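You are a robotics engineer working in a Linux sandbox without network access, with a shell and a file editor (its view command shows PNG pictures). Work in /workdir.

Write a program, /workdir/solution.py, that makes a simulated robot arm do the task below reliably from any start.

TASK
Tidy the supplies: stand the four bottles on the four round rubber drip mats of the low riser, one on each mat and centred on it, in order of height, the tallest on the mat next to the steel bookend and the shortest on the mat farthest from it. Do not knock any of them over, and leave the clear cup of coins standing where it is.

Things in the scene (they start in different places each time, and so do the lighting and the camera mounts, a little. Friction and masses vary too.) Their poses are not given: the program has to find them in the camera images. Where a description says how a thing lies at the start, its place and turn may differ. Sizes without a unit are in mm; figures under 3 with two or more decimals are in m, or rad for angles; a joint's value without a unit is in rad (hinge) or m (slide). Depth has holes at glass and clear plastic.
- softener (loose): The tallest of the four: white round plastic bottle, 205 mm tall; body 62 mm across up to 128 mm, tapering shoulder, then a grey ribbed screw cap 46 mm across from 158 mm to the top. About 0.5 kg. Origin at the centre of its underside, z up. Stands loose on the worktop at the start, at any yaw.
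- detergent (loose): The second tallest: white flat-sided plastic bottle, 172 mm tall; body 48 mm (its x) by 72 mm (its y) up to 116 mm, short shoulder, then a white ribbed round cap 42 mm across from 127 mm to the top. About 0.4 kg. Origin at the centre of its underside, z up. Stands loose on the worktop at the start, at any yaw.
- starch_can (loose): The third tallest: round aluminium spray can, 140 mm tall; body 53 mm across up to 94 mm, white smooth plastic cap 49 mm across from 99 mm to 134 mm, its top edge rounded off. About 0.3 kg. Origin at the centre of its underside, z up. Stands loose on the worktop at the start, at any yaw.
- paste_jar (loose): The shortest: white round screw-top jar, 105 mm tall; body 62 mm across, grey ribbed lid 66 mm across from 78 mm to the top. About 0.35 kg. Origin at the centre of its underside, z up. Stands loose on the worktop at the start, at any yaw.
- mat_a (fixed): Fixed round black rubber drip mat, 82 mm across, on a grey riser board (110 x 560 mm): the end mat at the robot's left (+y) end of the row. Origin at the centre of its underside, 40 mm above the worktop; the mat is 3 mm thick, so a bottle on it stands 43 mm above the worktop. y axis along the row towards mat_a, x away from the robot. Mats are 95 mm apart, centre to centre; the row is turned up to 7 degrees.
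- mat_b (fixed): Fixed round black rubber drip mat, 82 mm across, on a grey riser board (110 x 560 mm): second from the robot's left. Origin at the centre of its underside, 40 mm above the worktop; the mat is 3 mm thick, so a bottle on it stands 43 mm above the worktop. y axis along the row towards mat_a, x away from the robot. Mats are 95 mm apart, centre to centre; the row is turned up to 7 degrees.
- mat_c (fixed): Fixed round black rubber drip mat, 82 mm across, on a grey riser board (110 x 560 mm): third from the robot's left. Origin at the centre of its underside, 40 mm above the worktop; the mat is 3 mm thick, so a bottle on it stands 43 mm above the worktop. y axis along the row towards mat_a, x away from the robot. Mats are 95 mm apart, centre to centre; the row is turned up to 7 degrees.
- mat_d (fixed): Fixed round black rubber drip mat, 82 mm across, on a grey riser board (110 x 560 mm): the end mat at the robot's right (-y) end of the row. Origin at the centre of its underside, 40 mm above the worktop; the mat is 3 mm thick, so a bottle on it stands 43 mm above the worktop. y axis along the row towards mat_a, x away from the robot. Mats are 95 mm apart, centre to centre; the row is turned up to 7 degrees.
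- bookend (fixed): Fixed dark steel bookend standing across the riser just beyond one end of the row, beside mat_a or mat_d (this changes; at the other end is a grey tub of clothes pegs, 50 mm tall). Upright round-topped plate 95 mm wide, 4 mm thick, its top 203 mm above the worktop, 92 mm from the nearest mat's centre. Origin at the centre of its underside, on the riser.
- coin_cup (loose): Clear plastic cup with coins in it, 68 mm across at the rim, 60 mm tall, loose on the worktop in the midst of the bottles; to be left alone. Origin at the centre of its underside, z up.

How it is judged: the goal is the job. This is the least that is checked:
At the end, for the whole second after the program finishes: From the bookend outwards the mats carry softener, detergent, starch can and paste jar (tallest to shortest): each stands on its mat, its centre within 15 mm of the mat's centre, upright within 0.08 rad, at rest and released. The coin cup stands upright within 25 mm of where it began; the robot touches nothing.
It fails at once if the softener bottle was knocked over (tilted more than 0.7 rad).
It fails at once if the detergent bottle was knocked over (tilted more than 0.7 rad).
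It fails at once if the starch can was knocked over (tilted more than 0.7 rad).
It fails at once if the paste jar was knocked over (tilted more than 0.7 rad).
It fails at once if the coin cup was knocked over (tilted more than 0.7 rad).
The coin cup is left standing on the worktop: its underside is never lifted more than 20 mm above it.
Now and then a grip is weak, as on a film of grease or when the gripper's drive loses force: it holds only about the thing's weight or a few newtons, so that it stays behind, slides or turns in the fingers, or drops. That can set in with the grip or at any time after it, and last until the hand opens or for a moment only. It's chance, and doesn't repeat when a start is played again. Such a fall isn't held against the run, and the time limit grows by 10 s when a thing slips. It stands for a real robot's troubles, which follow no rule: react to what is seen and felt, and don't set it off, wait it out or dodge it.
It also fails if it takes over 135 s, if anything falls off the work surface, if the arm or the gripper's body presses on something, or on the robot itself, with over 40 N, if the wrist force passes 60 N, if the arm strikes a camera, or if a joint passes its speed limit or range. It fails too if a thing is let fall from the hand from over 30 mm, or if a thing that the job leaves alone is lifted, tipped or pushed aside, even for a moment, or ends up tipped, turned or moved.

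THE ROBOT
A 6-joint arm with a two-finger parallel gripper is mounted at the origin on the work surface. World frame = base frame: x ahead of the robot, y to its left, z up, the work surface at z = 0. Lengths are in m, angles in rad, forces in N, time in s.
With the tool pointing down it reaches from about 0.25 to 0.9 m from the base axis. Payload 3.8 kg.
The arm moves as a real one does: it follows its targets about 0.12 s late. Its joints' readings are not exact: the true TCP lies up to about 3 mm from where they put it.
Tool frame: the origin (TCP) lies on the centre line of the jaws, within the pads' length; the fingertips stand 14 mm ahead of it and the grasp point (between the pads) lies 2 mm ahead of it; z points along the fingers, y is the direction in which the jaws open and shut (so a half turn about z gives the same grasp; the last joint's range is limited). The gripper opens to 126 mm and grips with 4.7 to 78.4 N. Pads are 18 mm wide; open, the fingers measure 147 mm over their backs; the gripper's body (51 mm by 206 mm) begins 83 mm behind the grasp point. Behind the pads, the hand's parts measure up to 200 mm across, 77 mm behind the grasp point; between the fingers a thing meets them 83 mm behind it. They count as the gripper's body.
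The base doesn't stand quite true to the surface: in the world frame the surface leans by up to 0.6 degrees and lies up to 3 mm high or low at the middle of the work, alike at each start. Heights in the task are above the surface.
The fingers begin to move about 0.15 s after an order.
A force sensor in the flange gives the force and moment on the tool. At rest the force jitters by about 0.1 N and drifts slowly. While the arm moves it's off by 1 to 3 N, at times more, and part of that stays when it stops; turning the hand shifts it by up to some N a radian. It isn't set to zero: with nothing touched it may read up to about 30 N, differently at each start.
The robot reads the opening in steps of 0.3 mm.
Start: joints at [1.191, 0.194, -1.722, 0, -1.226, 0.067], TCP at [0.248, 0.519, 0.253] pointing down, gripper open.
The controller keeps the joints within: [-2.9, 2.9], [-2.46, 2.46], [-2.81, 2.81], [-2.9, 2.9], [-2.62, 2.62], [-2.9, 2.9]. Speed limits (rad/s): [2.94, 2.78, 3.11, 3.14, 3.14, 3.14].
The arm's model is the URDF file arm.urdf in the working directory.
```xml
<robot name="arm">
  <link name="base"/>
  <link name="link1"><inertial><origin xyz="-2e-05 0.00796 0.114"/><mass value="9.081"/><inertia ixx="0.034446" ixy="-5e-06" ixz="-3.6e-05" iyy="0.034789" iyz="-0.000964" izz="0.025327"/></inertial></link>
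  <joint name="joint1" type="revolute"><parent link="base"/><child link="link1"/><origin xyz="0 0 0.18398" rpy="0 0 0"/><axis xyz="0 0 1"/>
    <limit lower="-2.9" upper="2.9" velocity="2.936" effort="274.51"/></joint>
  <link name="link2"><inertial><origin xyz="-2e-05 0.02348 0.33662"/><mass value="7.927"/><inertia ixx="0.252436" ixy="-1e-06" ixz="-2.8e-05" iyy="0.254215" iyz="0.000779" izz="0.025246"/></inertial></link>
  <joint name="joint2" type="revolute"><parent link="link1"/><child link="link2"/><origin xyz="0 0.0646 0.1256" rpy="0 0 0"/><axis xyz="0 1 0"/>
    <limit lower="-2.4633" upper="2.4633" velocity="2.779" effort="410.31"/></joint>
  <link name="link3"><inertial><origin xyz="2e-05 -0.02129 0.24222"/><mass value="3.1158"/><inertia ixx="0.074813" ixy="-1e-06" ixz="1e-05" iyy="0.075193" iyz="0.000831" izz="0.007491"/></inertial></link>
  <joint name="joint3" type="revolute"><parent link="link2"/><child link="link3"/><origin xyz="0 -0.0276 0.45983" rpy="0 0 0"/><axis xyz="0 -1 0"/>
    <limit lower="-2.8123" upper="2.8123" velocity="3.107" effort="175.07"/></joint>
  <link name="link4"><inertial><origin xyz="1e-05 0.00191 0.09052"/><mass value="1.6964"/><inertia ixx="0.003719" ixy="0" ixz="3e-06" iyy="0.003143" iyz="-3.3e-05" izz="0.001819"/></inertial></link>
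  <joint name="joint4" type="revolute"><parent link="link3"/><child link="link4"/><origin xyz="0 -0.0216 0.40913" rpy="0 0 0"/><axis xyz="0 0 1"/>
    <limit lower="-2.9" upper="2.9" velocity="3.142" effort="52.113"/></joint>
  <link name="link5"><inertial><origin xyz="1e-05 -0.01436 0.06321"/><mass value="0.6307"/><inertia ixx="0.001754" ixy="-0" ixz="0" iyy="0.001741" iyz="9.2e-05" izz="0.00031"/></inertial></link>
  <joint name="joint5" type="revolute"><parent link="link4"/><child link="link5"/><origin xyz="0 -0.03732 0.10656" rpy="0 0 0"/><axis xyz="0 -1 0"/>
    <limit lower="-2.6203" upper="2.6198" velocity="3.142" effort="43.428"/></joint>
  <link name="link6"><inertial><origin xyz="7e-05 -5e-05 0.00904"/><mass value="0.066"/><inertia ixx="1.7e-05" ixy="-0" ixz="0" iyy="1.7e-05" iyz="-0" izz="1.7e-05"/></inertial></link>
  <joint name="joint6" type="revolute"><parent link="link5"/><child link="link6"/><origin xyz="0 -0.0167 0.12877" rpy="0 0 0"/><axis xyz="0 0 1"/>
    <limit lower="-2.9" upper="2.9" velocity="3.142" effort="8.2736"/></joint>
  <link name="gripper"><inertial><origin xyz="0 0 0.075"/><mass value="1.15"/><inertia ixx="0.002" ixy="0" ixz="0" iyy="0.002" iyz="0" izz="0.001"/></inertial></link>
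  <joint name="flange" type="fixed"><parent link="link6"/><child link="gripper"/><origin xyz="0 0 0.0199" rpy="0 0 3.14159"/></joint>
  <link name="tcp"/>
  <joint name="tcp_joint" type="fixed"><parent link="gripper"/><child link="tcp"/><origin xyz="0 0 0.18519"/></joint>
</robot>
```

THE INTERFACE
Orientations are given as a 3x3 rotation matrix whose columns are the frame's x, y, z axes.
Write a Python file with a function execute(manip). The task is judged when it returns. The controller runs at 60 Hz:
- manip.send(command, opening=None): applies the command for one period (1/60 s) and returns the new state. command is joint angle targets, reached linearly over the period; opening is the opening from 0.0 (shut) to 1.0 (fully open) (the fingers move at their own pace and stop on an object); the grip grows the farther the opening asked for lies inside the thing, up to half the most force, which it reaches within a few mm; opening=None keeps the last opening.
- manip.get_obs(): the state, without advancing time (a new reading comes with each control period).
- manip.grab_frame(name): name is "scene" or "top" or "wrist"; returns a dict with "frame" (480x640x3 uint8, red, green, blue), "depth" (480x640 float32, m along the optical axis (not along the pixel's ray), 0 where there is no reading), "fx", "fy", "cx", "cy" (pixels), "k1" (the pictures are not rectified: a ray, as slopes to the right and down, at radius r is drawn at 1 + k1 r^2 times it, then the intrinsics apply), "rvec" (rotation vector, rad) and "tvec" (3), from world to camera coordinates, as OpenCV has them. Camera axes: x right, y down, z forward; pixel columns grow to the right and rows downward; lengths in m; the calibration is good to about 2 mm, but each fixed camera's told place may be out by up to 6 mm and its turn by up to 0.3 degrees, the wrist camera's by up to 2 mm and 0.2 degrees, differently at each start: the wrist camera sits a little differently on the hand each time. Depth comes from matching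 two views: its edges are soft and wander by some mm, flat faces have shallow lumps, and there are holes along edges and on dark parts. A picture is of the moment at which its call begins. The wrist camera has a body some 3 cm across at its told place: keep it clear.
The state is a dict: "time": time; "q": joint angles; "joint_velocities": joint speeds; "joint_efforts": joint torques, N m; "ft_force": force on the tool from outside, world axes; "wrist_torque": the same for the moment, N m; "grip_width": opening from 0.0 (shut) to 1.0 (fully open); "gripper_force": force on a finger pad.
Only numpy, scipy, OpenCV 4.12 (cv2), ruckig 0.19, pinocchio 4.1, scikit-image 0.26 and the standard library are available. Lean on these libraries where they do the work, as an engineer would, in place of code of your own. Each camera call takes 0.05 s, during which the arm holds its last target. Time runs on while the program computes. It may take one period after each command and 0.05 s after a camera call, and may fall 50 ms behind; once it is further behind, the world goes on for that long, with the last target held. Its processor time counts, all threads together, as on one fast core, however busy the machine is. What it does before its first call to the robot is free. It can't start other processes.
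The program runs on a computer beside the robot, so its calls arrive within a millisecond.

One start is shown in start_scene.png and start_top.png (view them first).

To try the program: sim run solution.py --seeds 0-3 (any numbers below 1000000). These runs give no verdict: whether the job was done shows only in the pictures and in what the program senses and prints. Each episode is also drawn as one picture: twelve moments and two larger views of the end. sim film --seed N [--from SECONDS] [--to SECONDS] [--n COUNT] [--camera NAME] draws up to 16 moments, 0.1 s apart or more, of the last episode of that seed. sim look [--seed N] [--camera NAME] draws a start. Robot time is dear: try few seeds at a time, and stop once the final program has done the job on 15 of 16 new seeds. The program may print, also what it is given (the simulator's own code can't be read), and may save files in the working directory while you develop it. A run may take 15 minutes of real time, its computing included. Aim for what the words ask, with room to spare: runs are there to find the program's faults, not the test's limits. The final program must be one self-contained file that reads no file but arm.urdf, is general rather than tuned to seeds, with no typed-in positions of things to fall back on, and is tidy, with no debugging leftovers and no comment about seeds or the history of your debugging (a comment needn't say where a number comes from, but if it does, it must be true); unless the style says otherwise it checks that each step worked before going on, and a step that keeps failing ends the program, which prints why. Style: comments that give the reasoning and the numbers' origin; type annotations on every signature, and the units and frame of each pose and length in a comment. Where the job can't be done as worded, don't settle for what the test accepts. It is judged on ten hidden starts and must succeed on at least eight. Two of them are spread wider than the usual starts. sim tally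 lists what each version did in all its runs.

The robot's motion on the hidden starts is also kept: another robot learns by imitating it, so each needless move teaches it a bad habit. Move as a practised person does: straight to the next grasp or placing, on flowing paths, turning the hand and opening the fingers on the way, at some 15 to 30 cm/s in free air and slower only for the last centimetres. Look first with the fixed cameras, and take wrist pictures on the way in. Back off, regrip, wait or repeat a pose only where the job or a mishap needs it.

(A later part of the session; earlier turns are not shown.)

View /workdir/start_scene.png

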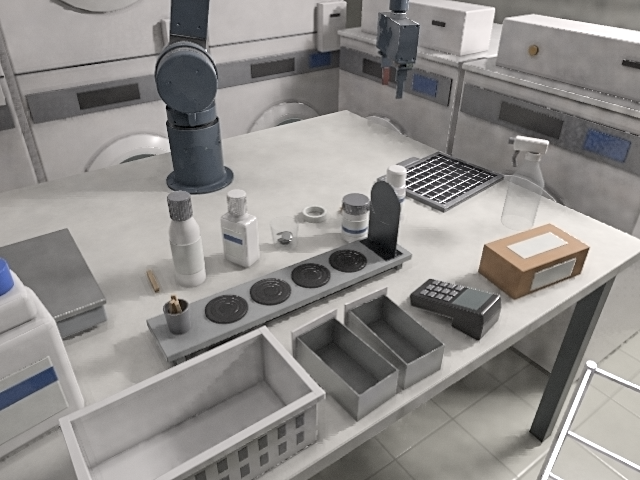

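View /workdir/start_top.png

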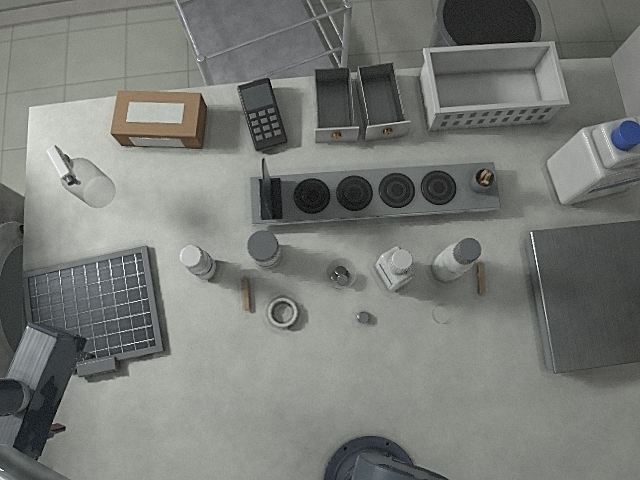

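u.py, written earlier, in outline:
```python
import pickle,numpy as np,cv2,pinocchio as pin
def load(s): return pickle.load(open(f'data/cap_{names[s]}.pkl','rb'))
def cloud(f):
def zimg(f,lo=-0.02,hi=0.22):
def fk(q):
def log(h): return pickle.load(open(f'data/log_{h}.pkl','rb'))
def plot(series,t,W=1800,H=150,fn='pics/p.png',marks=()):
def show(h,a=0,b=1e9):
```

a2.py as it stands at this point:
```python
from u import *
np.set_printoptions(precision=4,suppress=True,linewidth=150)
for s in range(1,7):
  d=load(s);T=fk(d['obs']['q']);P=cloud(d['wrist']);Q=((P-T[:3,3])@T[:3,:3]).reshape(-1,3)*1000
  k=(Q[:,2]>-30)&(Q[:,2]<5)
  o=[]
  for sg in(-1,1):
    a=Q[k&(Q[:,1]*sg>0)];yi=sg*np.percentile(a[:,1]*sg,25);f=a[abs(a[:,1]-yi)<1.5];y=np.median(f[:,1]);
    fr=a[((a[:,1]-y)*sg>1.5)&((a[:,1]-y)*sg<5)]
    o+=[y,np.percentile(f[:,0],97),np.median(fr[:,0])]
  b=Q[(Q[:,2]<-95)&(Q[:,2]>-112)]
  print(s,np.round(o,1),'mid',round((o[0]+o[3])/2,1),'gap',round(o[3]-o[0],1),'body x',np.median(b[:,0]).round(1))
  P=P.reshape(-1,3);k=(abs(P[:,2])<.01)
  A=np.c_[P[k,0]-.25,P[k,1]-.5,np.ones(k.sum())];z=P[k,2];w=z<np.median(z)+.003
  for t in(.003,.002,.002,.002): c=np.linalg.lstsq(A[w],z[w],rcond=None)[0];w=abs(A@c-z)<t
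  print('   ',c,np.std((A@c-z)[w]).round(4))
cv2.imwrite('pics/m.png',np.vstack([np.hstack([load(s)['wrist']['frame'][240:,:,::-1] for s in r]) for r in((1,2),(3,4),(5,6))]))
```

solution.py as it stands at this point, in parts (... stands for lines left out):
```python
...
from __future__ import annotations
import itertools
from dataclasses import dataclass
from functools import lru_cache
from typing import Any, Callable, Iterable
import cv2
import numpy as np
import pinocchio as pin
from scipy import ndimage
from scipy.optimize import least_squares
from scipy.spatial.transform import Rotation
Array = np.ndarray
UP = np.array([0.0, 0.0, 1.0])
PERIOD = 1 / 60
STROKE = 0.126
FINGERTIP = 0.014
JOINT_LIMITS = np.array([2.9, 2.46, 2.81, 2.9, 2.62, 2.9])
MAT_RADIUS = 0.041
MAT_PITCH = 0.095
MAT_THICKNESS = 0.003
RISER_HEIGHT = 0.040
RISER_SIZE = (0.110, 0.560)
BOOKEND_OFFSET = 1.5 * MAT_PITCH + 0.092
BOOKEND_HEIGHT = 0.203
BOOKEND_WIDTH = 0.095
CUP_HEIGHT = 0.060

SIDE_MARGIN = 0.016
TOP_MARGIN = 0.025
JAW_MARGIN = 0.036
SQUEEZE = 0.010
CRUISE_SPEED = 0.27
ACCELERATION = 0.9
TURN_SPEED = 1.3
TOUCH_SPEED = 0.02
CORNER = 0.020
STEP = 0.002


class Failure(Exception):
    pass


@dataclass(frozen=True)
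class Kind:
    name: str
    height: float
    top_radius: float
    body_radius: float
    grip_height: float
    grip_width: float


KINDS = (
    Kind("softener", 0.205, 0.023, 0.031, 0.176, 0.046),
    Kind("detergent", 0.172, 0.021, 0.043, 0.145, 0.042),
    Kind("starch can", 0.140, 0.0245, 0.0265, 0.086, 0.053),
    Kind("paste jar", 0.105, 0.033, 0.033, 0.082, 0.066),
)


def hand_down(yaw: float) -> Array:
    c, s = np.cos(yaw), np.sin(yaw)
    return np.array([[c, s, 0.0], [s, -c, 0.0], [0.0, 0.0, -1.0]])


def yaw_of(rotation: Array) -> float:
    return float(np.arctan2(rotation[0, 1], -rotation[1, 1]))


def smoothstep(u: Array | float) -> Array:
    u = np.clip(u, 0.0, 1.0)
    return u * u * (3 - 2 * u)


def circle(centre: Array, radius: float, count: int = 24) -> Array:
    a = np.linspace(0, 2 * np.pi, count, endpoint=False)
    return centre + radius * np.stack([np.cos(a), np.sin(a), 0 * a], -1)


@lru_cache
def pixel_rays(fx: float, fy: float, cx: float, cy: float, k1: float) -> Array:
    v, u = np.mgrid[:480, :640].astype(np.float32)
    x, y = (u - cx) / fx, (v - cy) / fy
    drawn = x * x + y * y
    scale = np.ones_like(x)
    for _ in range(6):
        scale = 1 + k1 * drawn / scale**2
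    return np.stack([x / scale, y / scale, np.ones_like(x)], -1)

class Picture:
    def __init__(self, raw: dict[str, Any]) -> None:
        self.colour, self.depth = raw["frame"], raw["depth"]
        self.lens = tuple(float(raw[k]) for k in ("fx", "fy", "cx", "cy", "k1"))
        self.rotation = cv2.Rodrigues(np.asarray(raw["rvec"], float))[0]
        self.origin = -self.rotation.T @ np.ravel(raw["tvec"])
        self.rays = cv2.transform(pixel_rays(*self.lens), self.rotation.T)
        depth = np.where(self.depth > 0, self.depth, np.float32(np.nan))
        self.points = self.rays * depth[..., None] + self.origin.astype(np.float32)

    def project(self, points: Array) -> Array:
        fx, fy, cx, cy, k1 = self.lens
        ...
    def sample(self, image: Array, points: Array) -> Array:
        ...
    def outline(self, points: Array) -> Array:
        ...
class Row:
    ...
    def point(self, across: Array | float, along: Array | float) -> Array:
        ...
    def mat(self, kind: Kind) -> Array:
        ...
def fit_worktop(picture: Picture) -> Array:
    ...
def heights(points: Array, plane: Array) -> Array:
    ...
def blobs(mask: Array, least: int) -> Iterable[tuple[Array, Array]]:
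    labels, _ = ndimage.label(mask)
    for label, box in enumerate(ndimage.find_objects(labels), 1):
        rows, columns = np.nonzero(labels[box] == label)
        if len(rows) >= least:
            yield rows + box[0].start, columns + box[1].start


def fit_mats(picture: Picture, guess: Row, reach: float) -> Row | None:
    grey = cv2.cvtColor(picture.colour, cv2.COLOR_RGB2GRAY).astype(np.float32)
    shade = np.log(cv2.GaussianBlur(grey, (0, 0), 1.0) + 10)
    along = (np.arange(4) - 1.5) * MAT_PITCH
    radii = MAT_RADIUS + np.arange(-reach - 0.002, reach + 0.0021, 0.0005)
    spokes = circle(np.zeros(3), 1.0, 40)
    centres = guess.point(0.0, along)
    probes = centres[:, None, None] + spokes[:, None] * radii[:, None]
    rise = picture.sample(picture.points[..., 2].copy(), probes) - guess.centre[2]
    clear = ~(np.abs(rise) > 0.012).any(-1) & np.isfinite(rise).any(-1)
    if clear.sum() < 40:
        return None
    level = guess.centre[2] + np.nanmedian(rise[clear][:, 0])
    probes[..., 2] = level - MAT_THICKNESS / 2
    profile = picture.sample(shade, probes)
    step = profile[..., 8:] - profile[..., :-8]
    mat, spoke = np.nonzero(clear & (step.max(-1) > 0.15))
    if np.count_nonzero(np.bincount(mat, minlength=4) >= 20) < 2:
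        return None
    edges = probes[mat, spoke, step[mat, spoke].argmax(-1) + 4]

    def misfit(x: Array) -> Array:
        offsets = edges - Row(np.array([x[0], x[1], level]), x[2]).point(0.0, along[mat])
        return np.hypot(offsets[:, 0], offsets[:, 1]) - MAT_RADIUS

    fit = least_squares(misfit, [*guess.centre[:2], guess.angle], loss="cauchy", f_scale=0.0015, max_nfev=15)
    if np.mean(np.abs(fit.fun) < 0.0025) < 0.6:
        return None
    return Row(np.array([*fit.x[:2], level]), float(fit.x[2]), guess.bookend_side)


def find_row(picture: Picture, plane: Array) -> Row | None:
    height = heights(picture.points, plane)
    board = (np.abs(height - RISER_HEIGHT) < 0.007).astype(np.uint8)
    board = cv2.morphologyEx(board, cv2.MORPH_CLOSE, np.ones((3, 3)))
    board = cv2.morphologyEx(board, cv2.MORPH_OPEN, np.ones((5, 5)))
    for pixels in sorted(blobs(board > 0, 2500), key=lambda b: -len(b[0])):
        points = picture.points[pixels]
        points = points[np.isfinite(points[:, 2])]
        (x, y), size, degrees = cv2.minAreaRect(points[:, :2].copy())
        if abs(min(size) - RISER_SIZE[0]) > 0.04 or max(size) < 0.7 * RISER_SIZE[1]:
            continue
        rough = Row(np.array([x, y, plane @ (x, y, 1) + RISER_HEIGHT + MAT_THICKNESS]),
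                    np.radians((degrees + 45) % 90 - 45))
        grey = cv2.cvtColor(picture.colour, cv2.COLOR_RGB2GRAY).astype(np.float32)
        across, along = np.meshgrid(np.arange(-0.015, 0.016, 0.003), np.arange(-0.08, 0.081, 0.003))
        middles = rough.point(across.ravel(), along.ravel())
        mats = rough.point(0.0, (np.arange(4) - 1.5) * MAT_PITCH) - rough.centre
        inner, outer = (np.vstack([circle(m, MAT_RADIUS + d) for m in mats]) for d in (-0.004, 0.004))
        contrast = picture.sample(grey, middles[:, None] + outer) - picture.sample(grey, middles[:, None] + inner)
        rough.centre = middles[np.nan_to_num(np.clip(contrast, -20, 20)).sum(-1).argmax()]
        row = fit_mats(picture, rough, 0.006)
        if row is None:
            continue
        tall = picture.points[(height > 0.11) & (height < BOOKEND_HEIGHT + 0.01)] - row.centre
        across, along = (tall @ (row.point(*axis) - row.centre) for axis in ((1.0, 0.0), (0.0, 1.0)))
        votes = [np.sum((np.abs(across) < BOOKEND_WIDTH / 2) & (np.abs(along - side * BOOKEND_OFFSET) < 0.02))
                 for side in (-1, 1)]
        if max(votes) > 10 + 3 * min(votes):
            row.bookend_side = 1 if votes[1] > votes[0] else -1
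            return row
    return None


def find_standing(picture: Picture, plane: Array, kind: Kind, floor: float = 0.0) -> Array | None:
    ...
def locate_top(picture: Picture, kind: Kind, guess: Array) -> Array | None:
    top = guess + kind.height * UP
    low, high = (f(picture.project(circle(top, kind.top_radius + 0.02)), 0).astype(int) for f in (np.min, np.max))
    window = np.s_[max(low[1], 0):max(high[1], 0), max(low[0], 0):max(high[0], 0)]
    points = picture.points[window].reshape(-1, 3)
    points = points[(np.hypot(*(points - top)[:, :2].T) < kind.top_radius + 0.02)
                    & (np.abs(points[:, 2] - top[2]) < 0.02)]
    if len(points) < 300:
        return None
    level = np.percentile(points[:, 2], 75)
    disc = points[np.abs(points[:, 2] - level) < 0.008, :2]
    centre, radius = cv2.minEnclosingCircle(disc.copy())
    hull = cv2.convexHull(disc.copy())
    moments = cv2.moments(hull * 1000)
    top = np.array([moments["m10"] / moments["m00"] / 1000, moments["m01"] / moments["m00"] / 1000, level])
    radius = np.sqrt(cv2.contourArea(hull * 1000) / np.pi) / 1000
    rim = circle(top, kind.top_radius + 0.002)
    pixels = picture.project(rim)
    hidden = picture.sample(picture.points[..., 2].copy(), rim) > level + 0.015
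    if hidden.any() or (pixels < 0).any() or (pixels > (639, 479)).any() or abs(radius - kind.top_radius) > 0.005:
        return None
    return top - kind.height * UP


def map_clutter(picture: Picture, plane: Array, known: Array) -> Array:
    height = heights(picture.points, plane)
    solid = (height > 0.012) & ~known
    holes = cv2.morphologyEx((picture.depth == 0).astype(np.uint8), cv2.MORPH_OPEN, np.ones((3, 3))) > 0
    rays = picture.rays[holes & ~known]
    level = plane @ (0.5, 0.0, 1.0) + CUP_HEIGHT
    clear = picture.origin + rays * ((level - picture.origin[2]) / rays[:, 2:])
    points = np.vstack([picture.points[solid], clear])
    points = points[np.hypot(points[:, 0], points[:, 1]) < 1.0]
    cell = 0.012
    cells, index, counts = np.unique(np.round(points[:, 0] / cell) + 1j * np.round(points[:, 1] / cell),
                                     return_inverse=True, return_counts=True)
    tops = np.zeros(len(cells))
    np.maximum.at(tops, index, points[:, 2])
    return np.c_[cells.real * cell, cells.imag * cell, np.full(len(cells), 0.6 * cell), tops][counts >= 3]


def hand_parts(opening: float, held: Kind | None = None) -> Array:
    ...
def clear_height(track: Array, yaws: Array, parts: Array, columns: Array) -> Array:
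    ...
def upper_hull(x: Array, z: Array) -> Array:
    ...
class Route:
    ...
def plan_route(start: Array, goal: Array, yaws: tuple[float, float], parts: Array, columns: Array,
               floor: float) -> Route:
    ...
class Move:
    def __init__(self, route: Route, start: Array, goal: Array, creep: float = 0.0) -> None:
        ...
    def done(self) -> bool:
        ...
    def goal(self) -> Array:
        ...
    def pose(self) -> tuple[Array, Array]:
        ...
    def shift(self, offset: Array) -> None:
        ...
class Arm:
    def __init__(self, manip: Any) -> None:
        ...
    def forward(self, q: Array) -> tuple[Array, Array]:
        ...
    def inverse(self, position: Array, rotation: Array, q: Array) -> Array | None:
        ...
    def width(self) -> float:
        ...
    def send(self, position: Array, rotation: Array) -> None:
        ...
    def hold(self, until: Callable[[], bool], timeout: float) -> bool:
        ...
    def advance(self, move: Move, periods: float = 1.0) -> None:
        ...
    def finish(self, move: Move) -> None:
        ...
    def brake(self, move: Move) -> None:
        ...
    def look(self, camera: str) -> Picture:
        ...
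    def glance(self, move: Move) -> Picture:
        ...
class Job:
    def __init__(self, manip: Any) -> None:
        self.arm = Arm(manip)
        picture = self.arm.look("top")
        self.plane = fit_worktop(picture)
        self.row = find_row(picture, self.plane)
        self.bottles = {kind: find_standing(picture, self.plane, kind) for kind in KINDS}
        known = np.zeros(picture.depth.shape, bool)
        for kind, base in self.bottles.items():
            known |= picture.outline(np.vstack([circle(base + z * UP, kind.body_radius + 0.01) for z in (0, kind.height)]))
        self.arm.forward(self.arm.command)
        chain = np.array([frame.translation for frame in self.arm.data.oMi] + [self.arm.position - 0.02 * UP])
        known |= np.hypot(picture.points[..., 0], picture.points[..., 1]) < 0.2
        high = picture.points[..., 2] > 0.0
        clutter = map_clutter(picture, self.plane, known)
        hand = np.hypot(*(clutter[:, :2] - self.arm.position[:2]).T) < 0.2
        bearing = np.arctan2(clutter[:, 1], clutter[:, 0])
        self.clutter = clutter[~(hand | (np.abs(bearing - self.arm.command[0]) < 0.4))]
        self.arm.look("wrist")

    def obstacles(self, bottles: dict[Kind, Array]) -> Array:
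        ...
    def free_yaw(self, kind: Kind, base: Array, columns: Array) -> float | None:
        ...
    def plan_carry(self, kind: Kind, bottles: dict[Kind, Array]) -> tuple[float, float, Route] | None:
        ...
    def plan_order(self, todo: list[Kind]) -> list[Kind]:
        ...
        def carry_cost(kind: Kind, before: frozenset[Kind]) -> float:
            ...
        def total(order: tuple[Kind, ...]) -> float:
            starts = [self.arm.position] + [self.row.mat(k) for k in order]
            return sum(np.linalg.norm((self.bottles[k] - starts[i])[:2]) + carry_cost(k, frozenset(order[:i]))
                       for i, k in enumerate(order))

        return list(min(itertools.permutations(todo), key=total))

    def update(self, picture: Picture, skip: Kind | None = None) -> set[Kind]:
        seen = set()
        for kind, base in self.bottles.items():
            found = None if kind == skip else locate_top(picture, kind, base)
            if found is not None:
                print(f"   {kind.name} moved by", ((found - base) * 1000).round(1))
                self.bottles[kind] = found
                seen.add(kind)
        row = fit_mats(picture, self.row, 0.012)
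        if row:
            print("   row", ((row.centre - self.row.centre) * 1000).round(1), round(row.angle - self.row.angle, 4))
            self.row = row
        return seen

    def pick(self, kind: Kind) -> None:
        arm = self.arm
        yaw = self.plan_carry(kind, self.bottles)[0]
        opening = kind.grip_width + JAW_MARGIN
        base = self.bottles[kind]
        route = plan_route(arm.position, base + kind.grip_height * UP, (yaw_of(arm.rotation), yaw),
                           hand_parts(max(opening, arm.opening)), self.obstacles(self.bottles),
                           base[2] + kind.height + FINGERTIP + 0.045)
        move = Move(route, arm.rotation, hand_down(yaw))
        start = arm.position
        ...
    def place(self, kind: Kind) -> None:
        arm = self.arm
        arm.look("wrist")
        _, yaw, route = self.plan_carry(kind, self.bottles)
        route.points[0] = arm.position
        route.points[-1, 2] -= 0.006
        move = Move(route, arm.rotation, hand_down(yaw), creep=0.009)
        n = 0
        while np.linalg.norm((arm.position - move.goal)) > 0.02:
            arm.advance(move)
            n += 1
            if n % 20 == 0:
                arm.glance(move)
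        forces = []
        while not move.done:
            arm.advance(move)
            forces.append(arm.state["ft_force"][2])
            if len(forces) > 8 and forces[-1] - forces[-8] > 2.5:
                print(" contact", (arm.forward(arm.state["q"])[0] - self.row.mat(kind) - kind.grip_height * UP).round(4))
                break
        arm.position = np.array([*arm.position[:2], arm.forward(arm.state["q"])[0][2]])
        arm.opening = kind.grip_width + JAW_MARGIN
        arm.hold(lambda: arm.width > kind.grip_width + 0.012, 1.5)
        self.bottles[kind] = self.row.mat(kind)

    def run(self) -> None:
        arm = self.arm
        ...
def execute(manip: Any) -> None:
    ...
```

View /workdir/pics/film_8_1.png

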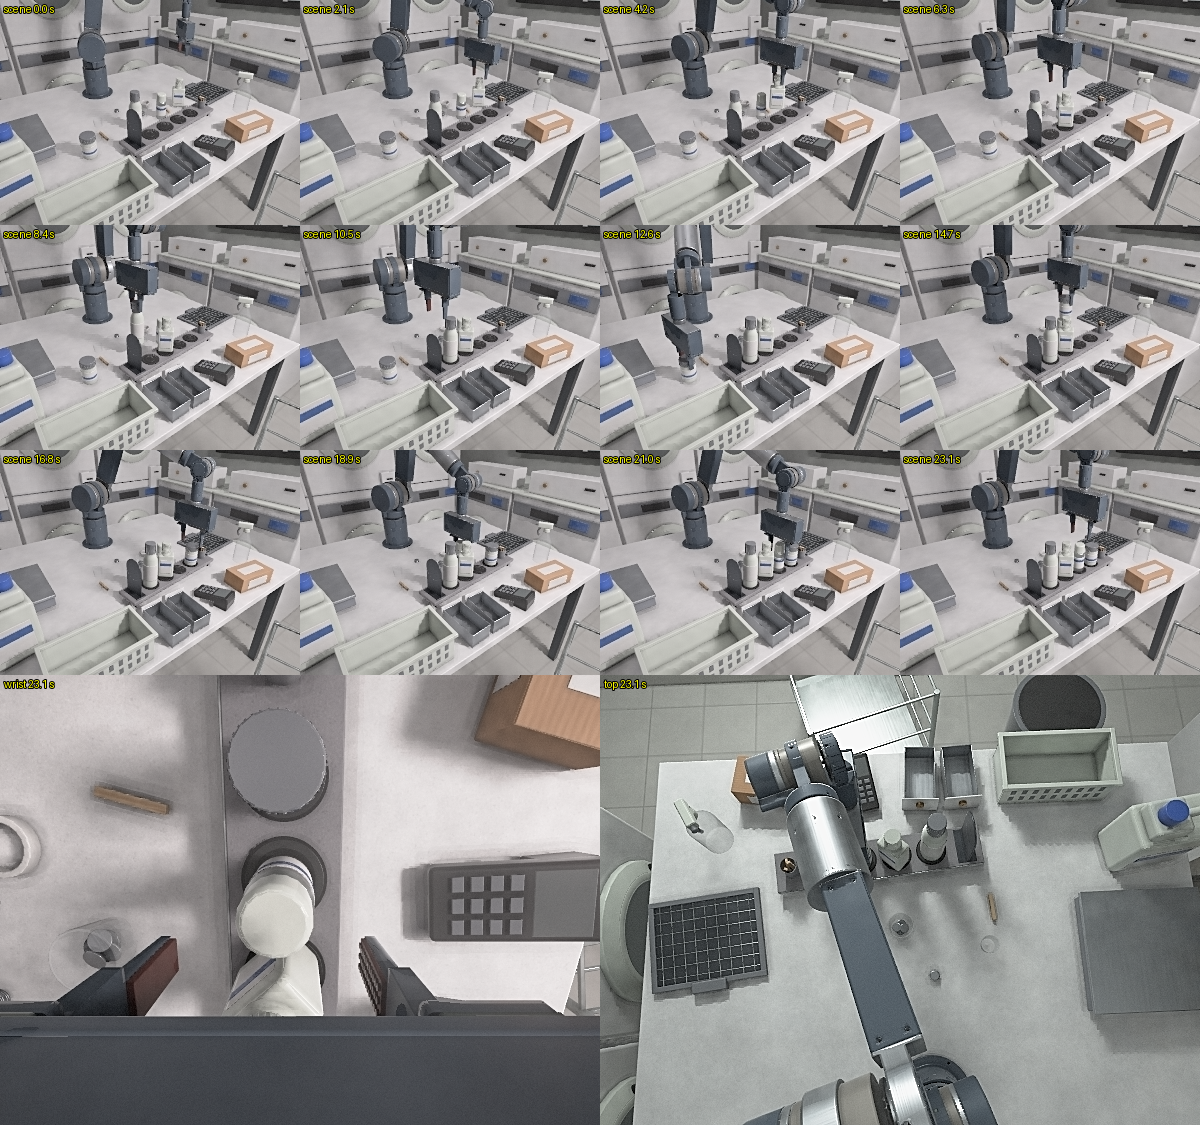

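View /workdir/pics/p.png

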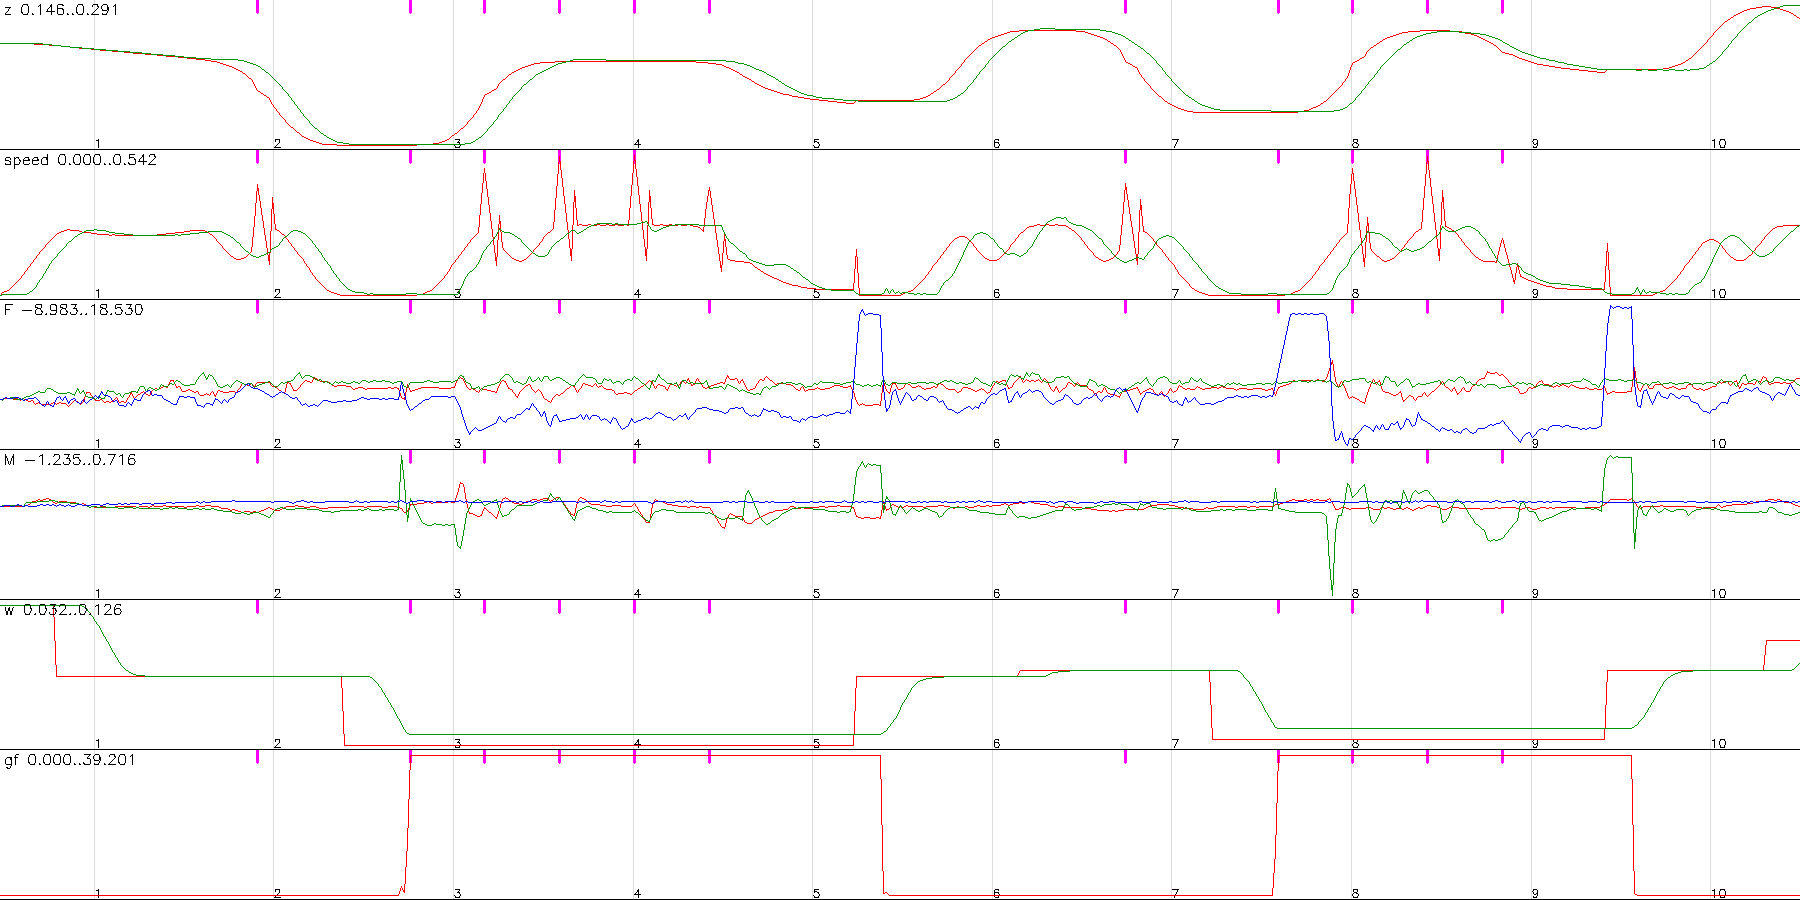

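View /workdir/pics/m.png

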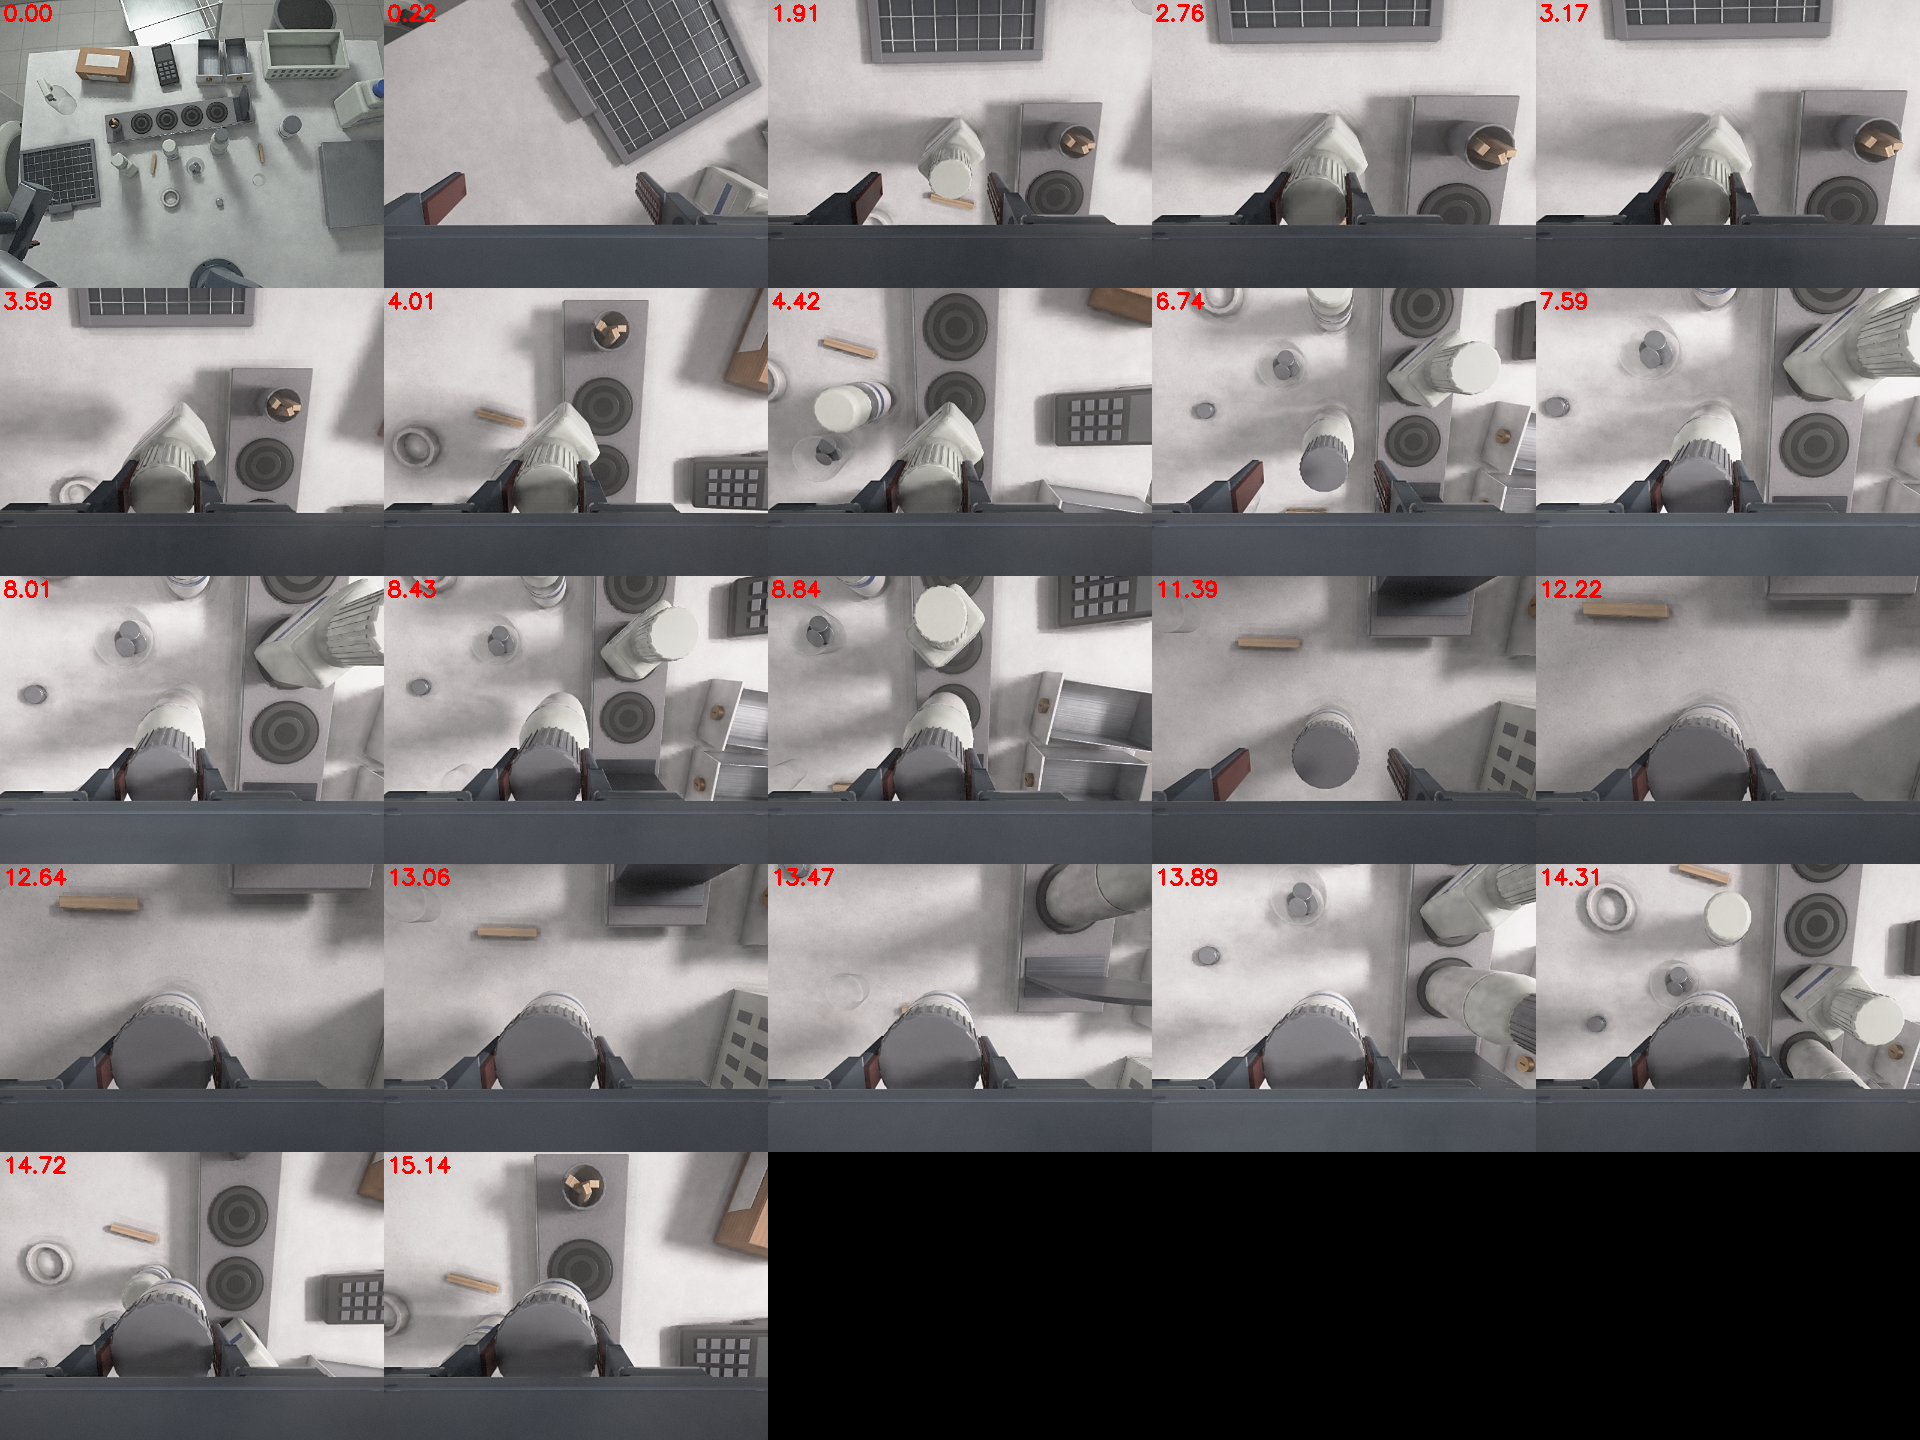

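```bash
cd /workdir; cat > a3.py <<'E'
from u import *
import solution as S
rows,pics=log('f0d246')
f=pics[1][2];p=S.Picture(f);T=fk(pics[1][1]['q']);Rct=T[:3,:3].T@p.rotation.T;oc=T[:3,:3].T@(p.origin-T[:3,3])
ims=[]
for n,o,f in pics[2:]:
    if o['gripper_force']<5: continue
    p=S.Picture(f);Q=((p.points-p.origin)@p.rotation.T@Rct.T+oc).reshape(-1,3)*1000
    T=fk(o['q']);e=T[:3,:3].T@(p.origin-T[:3,3])-oc
    Q=Q[(abs(Q[:,1])<8)&(Q[:,2]<200)]
    im=np.full((600,220,3),255,'uint8');im[(Q[:,2]*2+200).astype(int).clip(0,599),(Q[:,0]*2+80).astype(int).clip(0,219)]=0
    im[200]=im[:,80]=(0,0,255);cv2.putText(im,f"{o['time']:.1f}",(3,20),0,.6,(255,0,0));ims.append(im)
    print(o['time'],(e*1000).round(2))
ims=ims[::2][:16]
while len(ims)<16: ims.append(ims[0]*0)
cv2.imwrite('pics/m.png',np.vstack([np.hstack(ims[:8]),np.hstack(ims[8:])]))
E
python3 a3.py
```

View /workdir/pics/m.png

```text
2.7583 [0. 0. 0.]
3.175 [-0.01  0.    0.01]
3.5917 [-0.   -0.    0.01]
4.0083 [0. 0. 0.]
4.425 [0.   0.   0.01]
7.5917 [-0.   -0.    0.01]
8.0083 [0.01 0.   0.01]
8.425 [ 0.    0.01 -0.  ]
8.8417 [0.   0.   0.01]
12.225 [ 0. -0.  0.]
12.6417 [0.   0.01 0.  ]
13.0583 [-0.  0.  0.]
13.475 [-0.  0. -0.]
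13.8917 [ 0.  0. -0.]
14.3083 [-0.  0. -0.]
14.725 [-0.   -0.    0.01]
15.1417 [ 0. -0.  0.]
18.4917 [-0.    0.    0.01]
18.9083 [0. 0. 0.]
19.325 [0.01 0.   0.  ]
19.7417 [-0.01  0.01  0.01]
```

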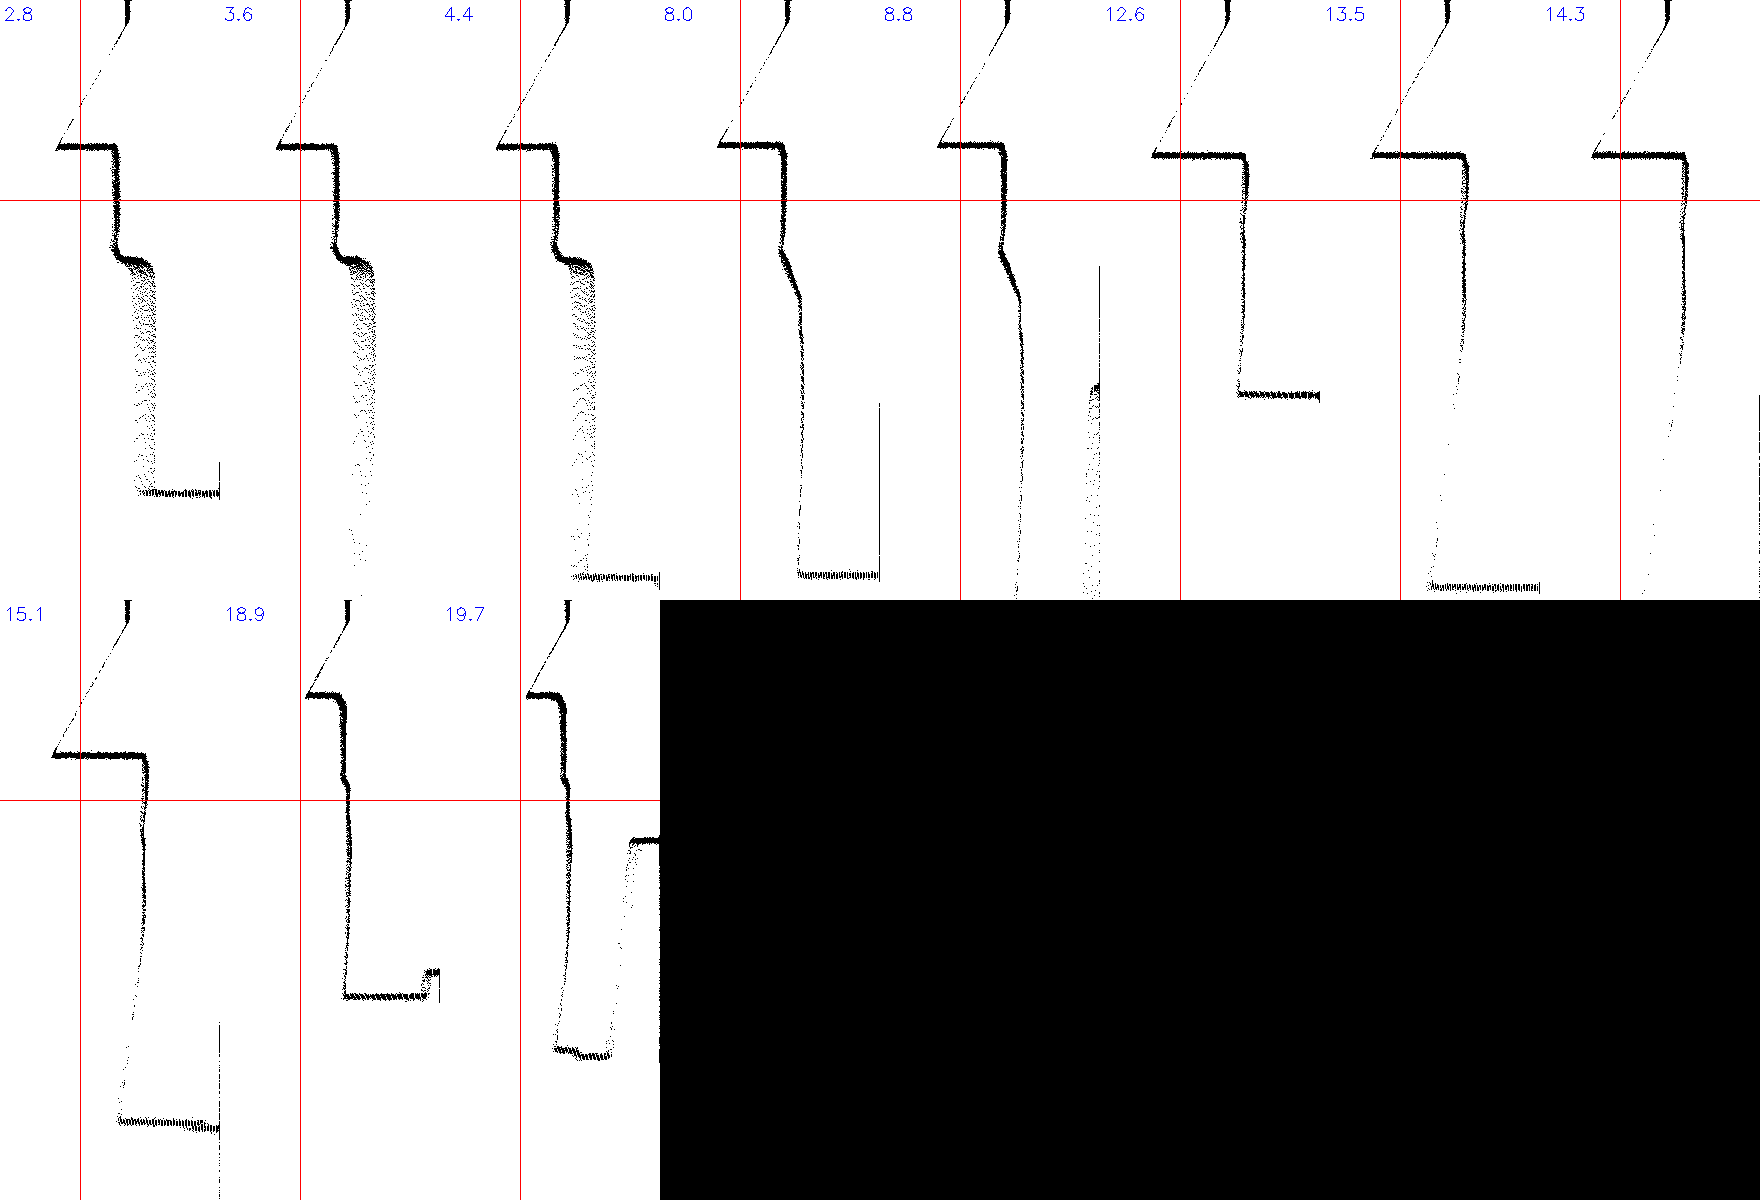

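```bash
cd /workdir; cat > ed1.py <<'E'
s=open('solution.py').read()
a=s.index('def fit_mats');b=s.index('def find_row')
s=s[:a]+'''def fit_mats(picture: Picture, guess: Row, reach: float, turn: bool = False) -> Row | None:
    along = (np.arange(4) - 1.5) * MAT_PITCH
    radii = MAT_RADIUS + np.arange(-reach - 0.002, reach + 0.0021, 0.0005)
    probes = guess.point(0.0, along)[:, None, None] + circle(np.zeros(3), 1.0, 40)[:, None] * radii[:, None]
    rise = picture.sample(picture.z, probes) - guess.centre[2]
    clear = ~(rise > 0.012).any(-1) & (np.abs(rise[..., 0]) < 0.012)
    if clear.sum() < 24:
        return None
    level = guess.centre[2] + np.median(rise[clear][:, 0])
    probes[..., 2] = level - MAT_THICKNESS / 2
    profile = np.log(picture.sample(picture.grey, probes) + 10)
    step = np.nan_to_num(profile[..., 8:] - profile[..., :-8])
    step[np.abs(rise[..., 8:]) > 0.012] = 0.0
    mat, spoke = np.nonzero(clear & (step.max(-1) > 0.15))
    if np.count_nonzero(np.bincount(mat, minlength=4) >= 22) < (3 if turn else 1):
        return None
    edges = probes[mat, spoke, step[mat, spoke].argmax(-1) + 4]

    def row_at(x: Array) -> Row:
        return Row(np.array([x[0], x[1], level]), x[2] if turn else guess.angle, guess.bookend_side)

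    def misfit(x: Array) -> Array:
        return np.hypot(*(edges - row_at(x).point(0.0, along[mat]))[:, :2].T) - MAT_RADIUS

    start = [*guess.centre[:2], guess.angle][:2 + turn]
    fit = least_squares(misfit, start, loss="cauchy", f_scale=0.0015, max_nfev=15)
    agree = np.abs(fit.fun) < 0.002
    return row_at(fit.x) if agree.mean() > 0.7 and agree.sum() >= 22 else None


'''+s[b:]
s=s.replace('fit_mats(picture, rough, 0.006)','fit_mats(picture, rough, 0.006, turn=True)')
s=s.replace('''        grey = cv2.cvtColor(picture.colour, cv2.COLOR_RGB2GRAY).astype(np.float32)
        across''','        across').replace('sample(grey,','sample(picture.grey,')
s=s.replace('picture.points[..., 2].copy()','picture.z')
s=s.replace('''self.origin.astype(np.float32)
''','''self.origin.astype(np.float32)
        self.z = self.points[..., 2].copy()
        self.grey = cv2.GaussianBlur(cv2.cvtColor(self.colour, cv2.COLOR_RGB2GRAY).astype(np.float32), (5, 5), 1.0)
''')
s=s.replace('kind.top_radius + 0.02','kind.top_radius + 0.028')
s=s.replace('def map_clutter','''@dataclass(frozen=True)
class Hold:
    top: Array
    tilt: float


def measure_hold(picture: Picture, position: Array, rotation: Array, kind: Kind) -> Hold | None:
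    points = (picture.points[::2, 200:400:2].reshape(-1, 3) - position) @ rotation
    x, y, z = points.T
    x, z = points[(np.abs(y) < 0.007) & (np.abs(x) < 0.05) & (z > -0.07) & (z < 0.03)][:, [0, 2]].T
    if len(x) < 100:
        return None
    best = None
    for tilt in np.arange(-0.5, 0.51, 0.05):
        down = np.cos(tilt) * z + np.sin(tilt) * x
        out = np.cos(tilt) * x - np.sin(tilt) * z
        level = np.percentile(down, 15)
        side = (down > level + 0.006) & (down < level + 0.024)
        if side.sum() < 10:
            continue
        front = np.median(out[side])
        score = np.sum(np.abs(down - level) < 0.001) + np.sum(np.abs(out[side] - front) < 0.001)
        if best is None or score > best[0]:
            best = score, tilt, level, front
    if best is None:
        return None

    def misfit(v: Array, x: Array, z: Array) -> Array:
        down, out = np.cos(v[0]) * z + np.sin(v[0]) * x - v[1], np.cos(v[0]) * x - np.sin(v[0]) * z - v[2]
        return np.maximum(-down, out)

    _, tilt, level, front = best
    down, out = np.cos(tilt) * z + np.sin(tilt) * x - level, np.cos(tilt) * x - np.sin(tilt) * z - front
    use = (down < 0.024) & (np.maximum(down, -out) > 0.006)
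    tilt, level, front = least_squares(misfit, best[1:], args=(x[use], z[use]), loss="cauchy", f_scale=0.0007,
                                       x_scale=(1, 0.02, 0.02), max_nfev=10).x
    out = front - kind.top_radius
    return Hold(np.array([np.cos(tilt) * out + np.sin(tilt) * level, 0.0, np.cos(tilt) * level - np.sin(tilt) * out]), tilt)


def map_clutter''')
a=s.index('    def update(');b=s.index('    def pick(')
s=s[:a]+'''    def update(self, picture: Picture, skip: Kind | None = None) -> set[Kind]:
        seen = set()
        for kind in sorted(self.bottles, key=lambda k: np.linalg.norm((self.bottles[k] - self.arm.position)[:2])):
            base = self.bottles[kind]
            found = None if kind == skip else locate_top(picture, kind, base)
            if found is None:
                continue
            print(f"   {kind.name} moved by", ((found - base) * 1000).round(1))
            if not self.aligned:
                offset = found - base
                self.bottles = {k: b + offset for k, b in self.bottles.items()}
                self.row.centre = self.row.centre + offset
                self.clutter += (*offset[:2], 0.0, offset[2])
                self.aligned = True
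            self.bottles[kind] = found
            seen.add(kind)
        return seen

'''+s[b:]
s=s.replace('''        self.arm.look("wrist")

    def obs''','''        self.aligned = False
        self.arm.look("wrist")

    def obs''')
a=s.index('        arm.look("wrist")\n        _, yaw');b=s.index('        forces = []')
s=s[:a]+'''        _, yaw, route = self.plan_carry(kind, self.bottles)
        route.points[0] = arm.position
        route.points[-1, 2] -= 0.006
        move = Move(route, arm.rotation, hand_down(yaw), creep=0.009)
        n = 0
        out = []
        while np.linalg.norm((arm.position - move.goal)) > 0.015:
            arm.advance(move)
            n += 1
            if n % 8 == 0:
                picture = arm.glance(move)
                hold = measure_hold(picture, *arm.forward(arm.state["q"]), kind)
                row = fit_mats(picture, self.row, 0.010)
                d = None
                if row:
                    d = ((row.centre - self.row.centre) * 1000).round(1).tolist()
                    move.shift(row.centre - self.row.centre)
                    self.row = row
                out.append((round(arm.state["time"], 2), hold and (hold.top[[0, 2]] * 1000).round(1).tolist(), hold and round(float(hold.tilt), 3), round(arm.state["gripper_force"]), d))
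        z = [o[1][1] if o[1] else 99 for o in out]
        for o in out if np.ptp(z) > 1.5 else out[:1] + out[-1:]:
            print("    ", o)
        print("    rows", [o[-1] for o in out if o[-1]])
'''+s[b:]
s=s.replace('SQUEEZE = 0.010','SQUEEZE = 0.014')
open('solution.py','w').write(s)
E
python3 ed1.py; cat > a4.py <<'E'
from u import *
import solution as S,time
for h,ks in(('f0d246',[(5.5,1),(9.7,0),(16.3,3),(30,2)]),):
  for n,o,f in log(h)[1][2:]:
    if o['gripper_force']<5: continue
    k=S.KINDS[[b for a,b in ks if o['time']<a][0]];t=time.time();p=S.Picture(f);T=fk(o['q']);t1=time.time();H=S.measure_hold(p,T[:3,3],T[:3,:3],k);t2=time.time()
    r=S.fit_mats(p,S.Row(np.array([.619,.113,.046]),.1086),.01)
    print(k.name,(H.top*1000).round(1),round(H.tilt,3),r and (r.centre*1000).round(1),np.round([t1-t,t2-t1,time.time()-t2],3))
E
OMP_NUM_THREADS=1 python3 a4.py
```

```text
detergent [ -2.6   0.  -26.6] -0.002 None [0.051 0.015 0.002]
detergent [ -2.6   0.  -26.6] -0.002 None [0.037 0.006 0.001]
detergent [ -2.7   0.  -26.6] 0.001 [616.4 113.2  44. ] [0.008 0.006 0.004]
detergent [ -2.5   0.  -26.5] -0.002 [617.1 113.5  44.3] [0.007 0.008 0.006]
detergent [ -2.7   0.  -26.5] 0.006 [617.  113.6  44.5] [0.007 0.011 0.01 ]
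softener [ -0.8   0.  -27.4] -0.003 [616.3 111.5  46.5] [0.008 0.006 0.005]
softener [ -0.7   0.  -27.4] -0.007 [616.3 111.5  46.5] [0.007 0.014 0.005]
softener [ -0.7   0.  -27.4] -0.006 [617.2 112.1  46.4] [0.008 0.009 0.004]
softener [ -0.7   0.  -27.3] -0.005 None [0.007 0.006 0.002]
paste jar [  0.2   0.  -22.3] -0.006 None [0.007 0.006 0.001]
paste jar [  0.3   0.  -22.3] -0.01 None [0.007 0.008 0.001]
paste jar [  0.3   0.  -22.2] -0.005 None [0.007 0.006 0.001]
paste jar [  0.4   0.  -22.3] -0.005 None [0.007 0.007 0.001]
paste jar [  0.3   0.  -22.3] -0.01 None [0.007 0.006 0.001]
paste jar [  0.3   0.  -22.4] -0.009 [616.6 112.4  45.4] [0.007 0.006 0.004]
paste jar [  0.2   0.  -22.3] -0.006 [617.  113.3  44.7] [0.007 0.008 0.007]
paste jar [  0.3   0.  -22.2] -0.006 [616.7 113.8  44.4] [0.007 0.008 0.004]
starch can [ -2.    0.  -52.3] -0.004 None [0.007 0.005 0.004]
starch can [ -2.    0.  -52.3] -0.006 [615.6 112.3  45.4] [0.007 0.006 0.006]
starch can [ -1.9   0.  -52.4] -0.009 [617.1 112.6  44.9] [0.007 0.006 0.005]
starch can [ -2.3   0.  -52.2] 0.006 None [0.008 0.009 0.001]
```

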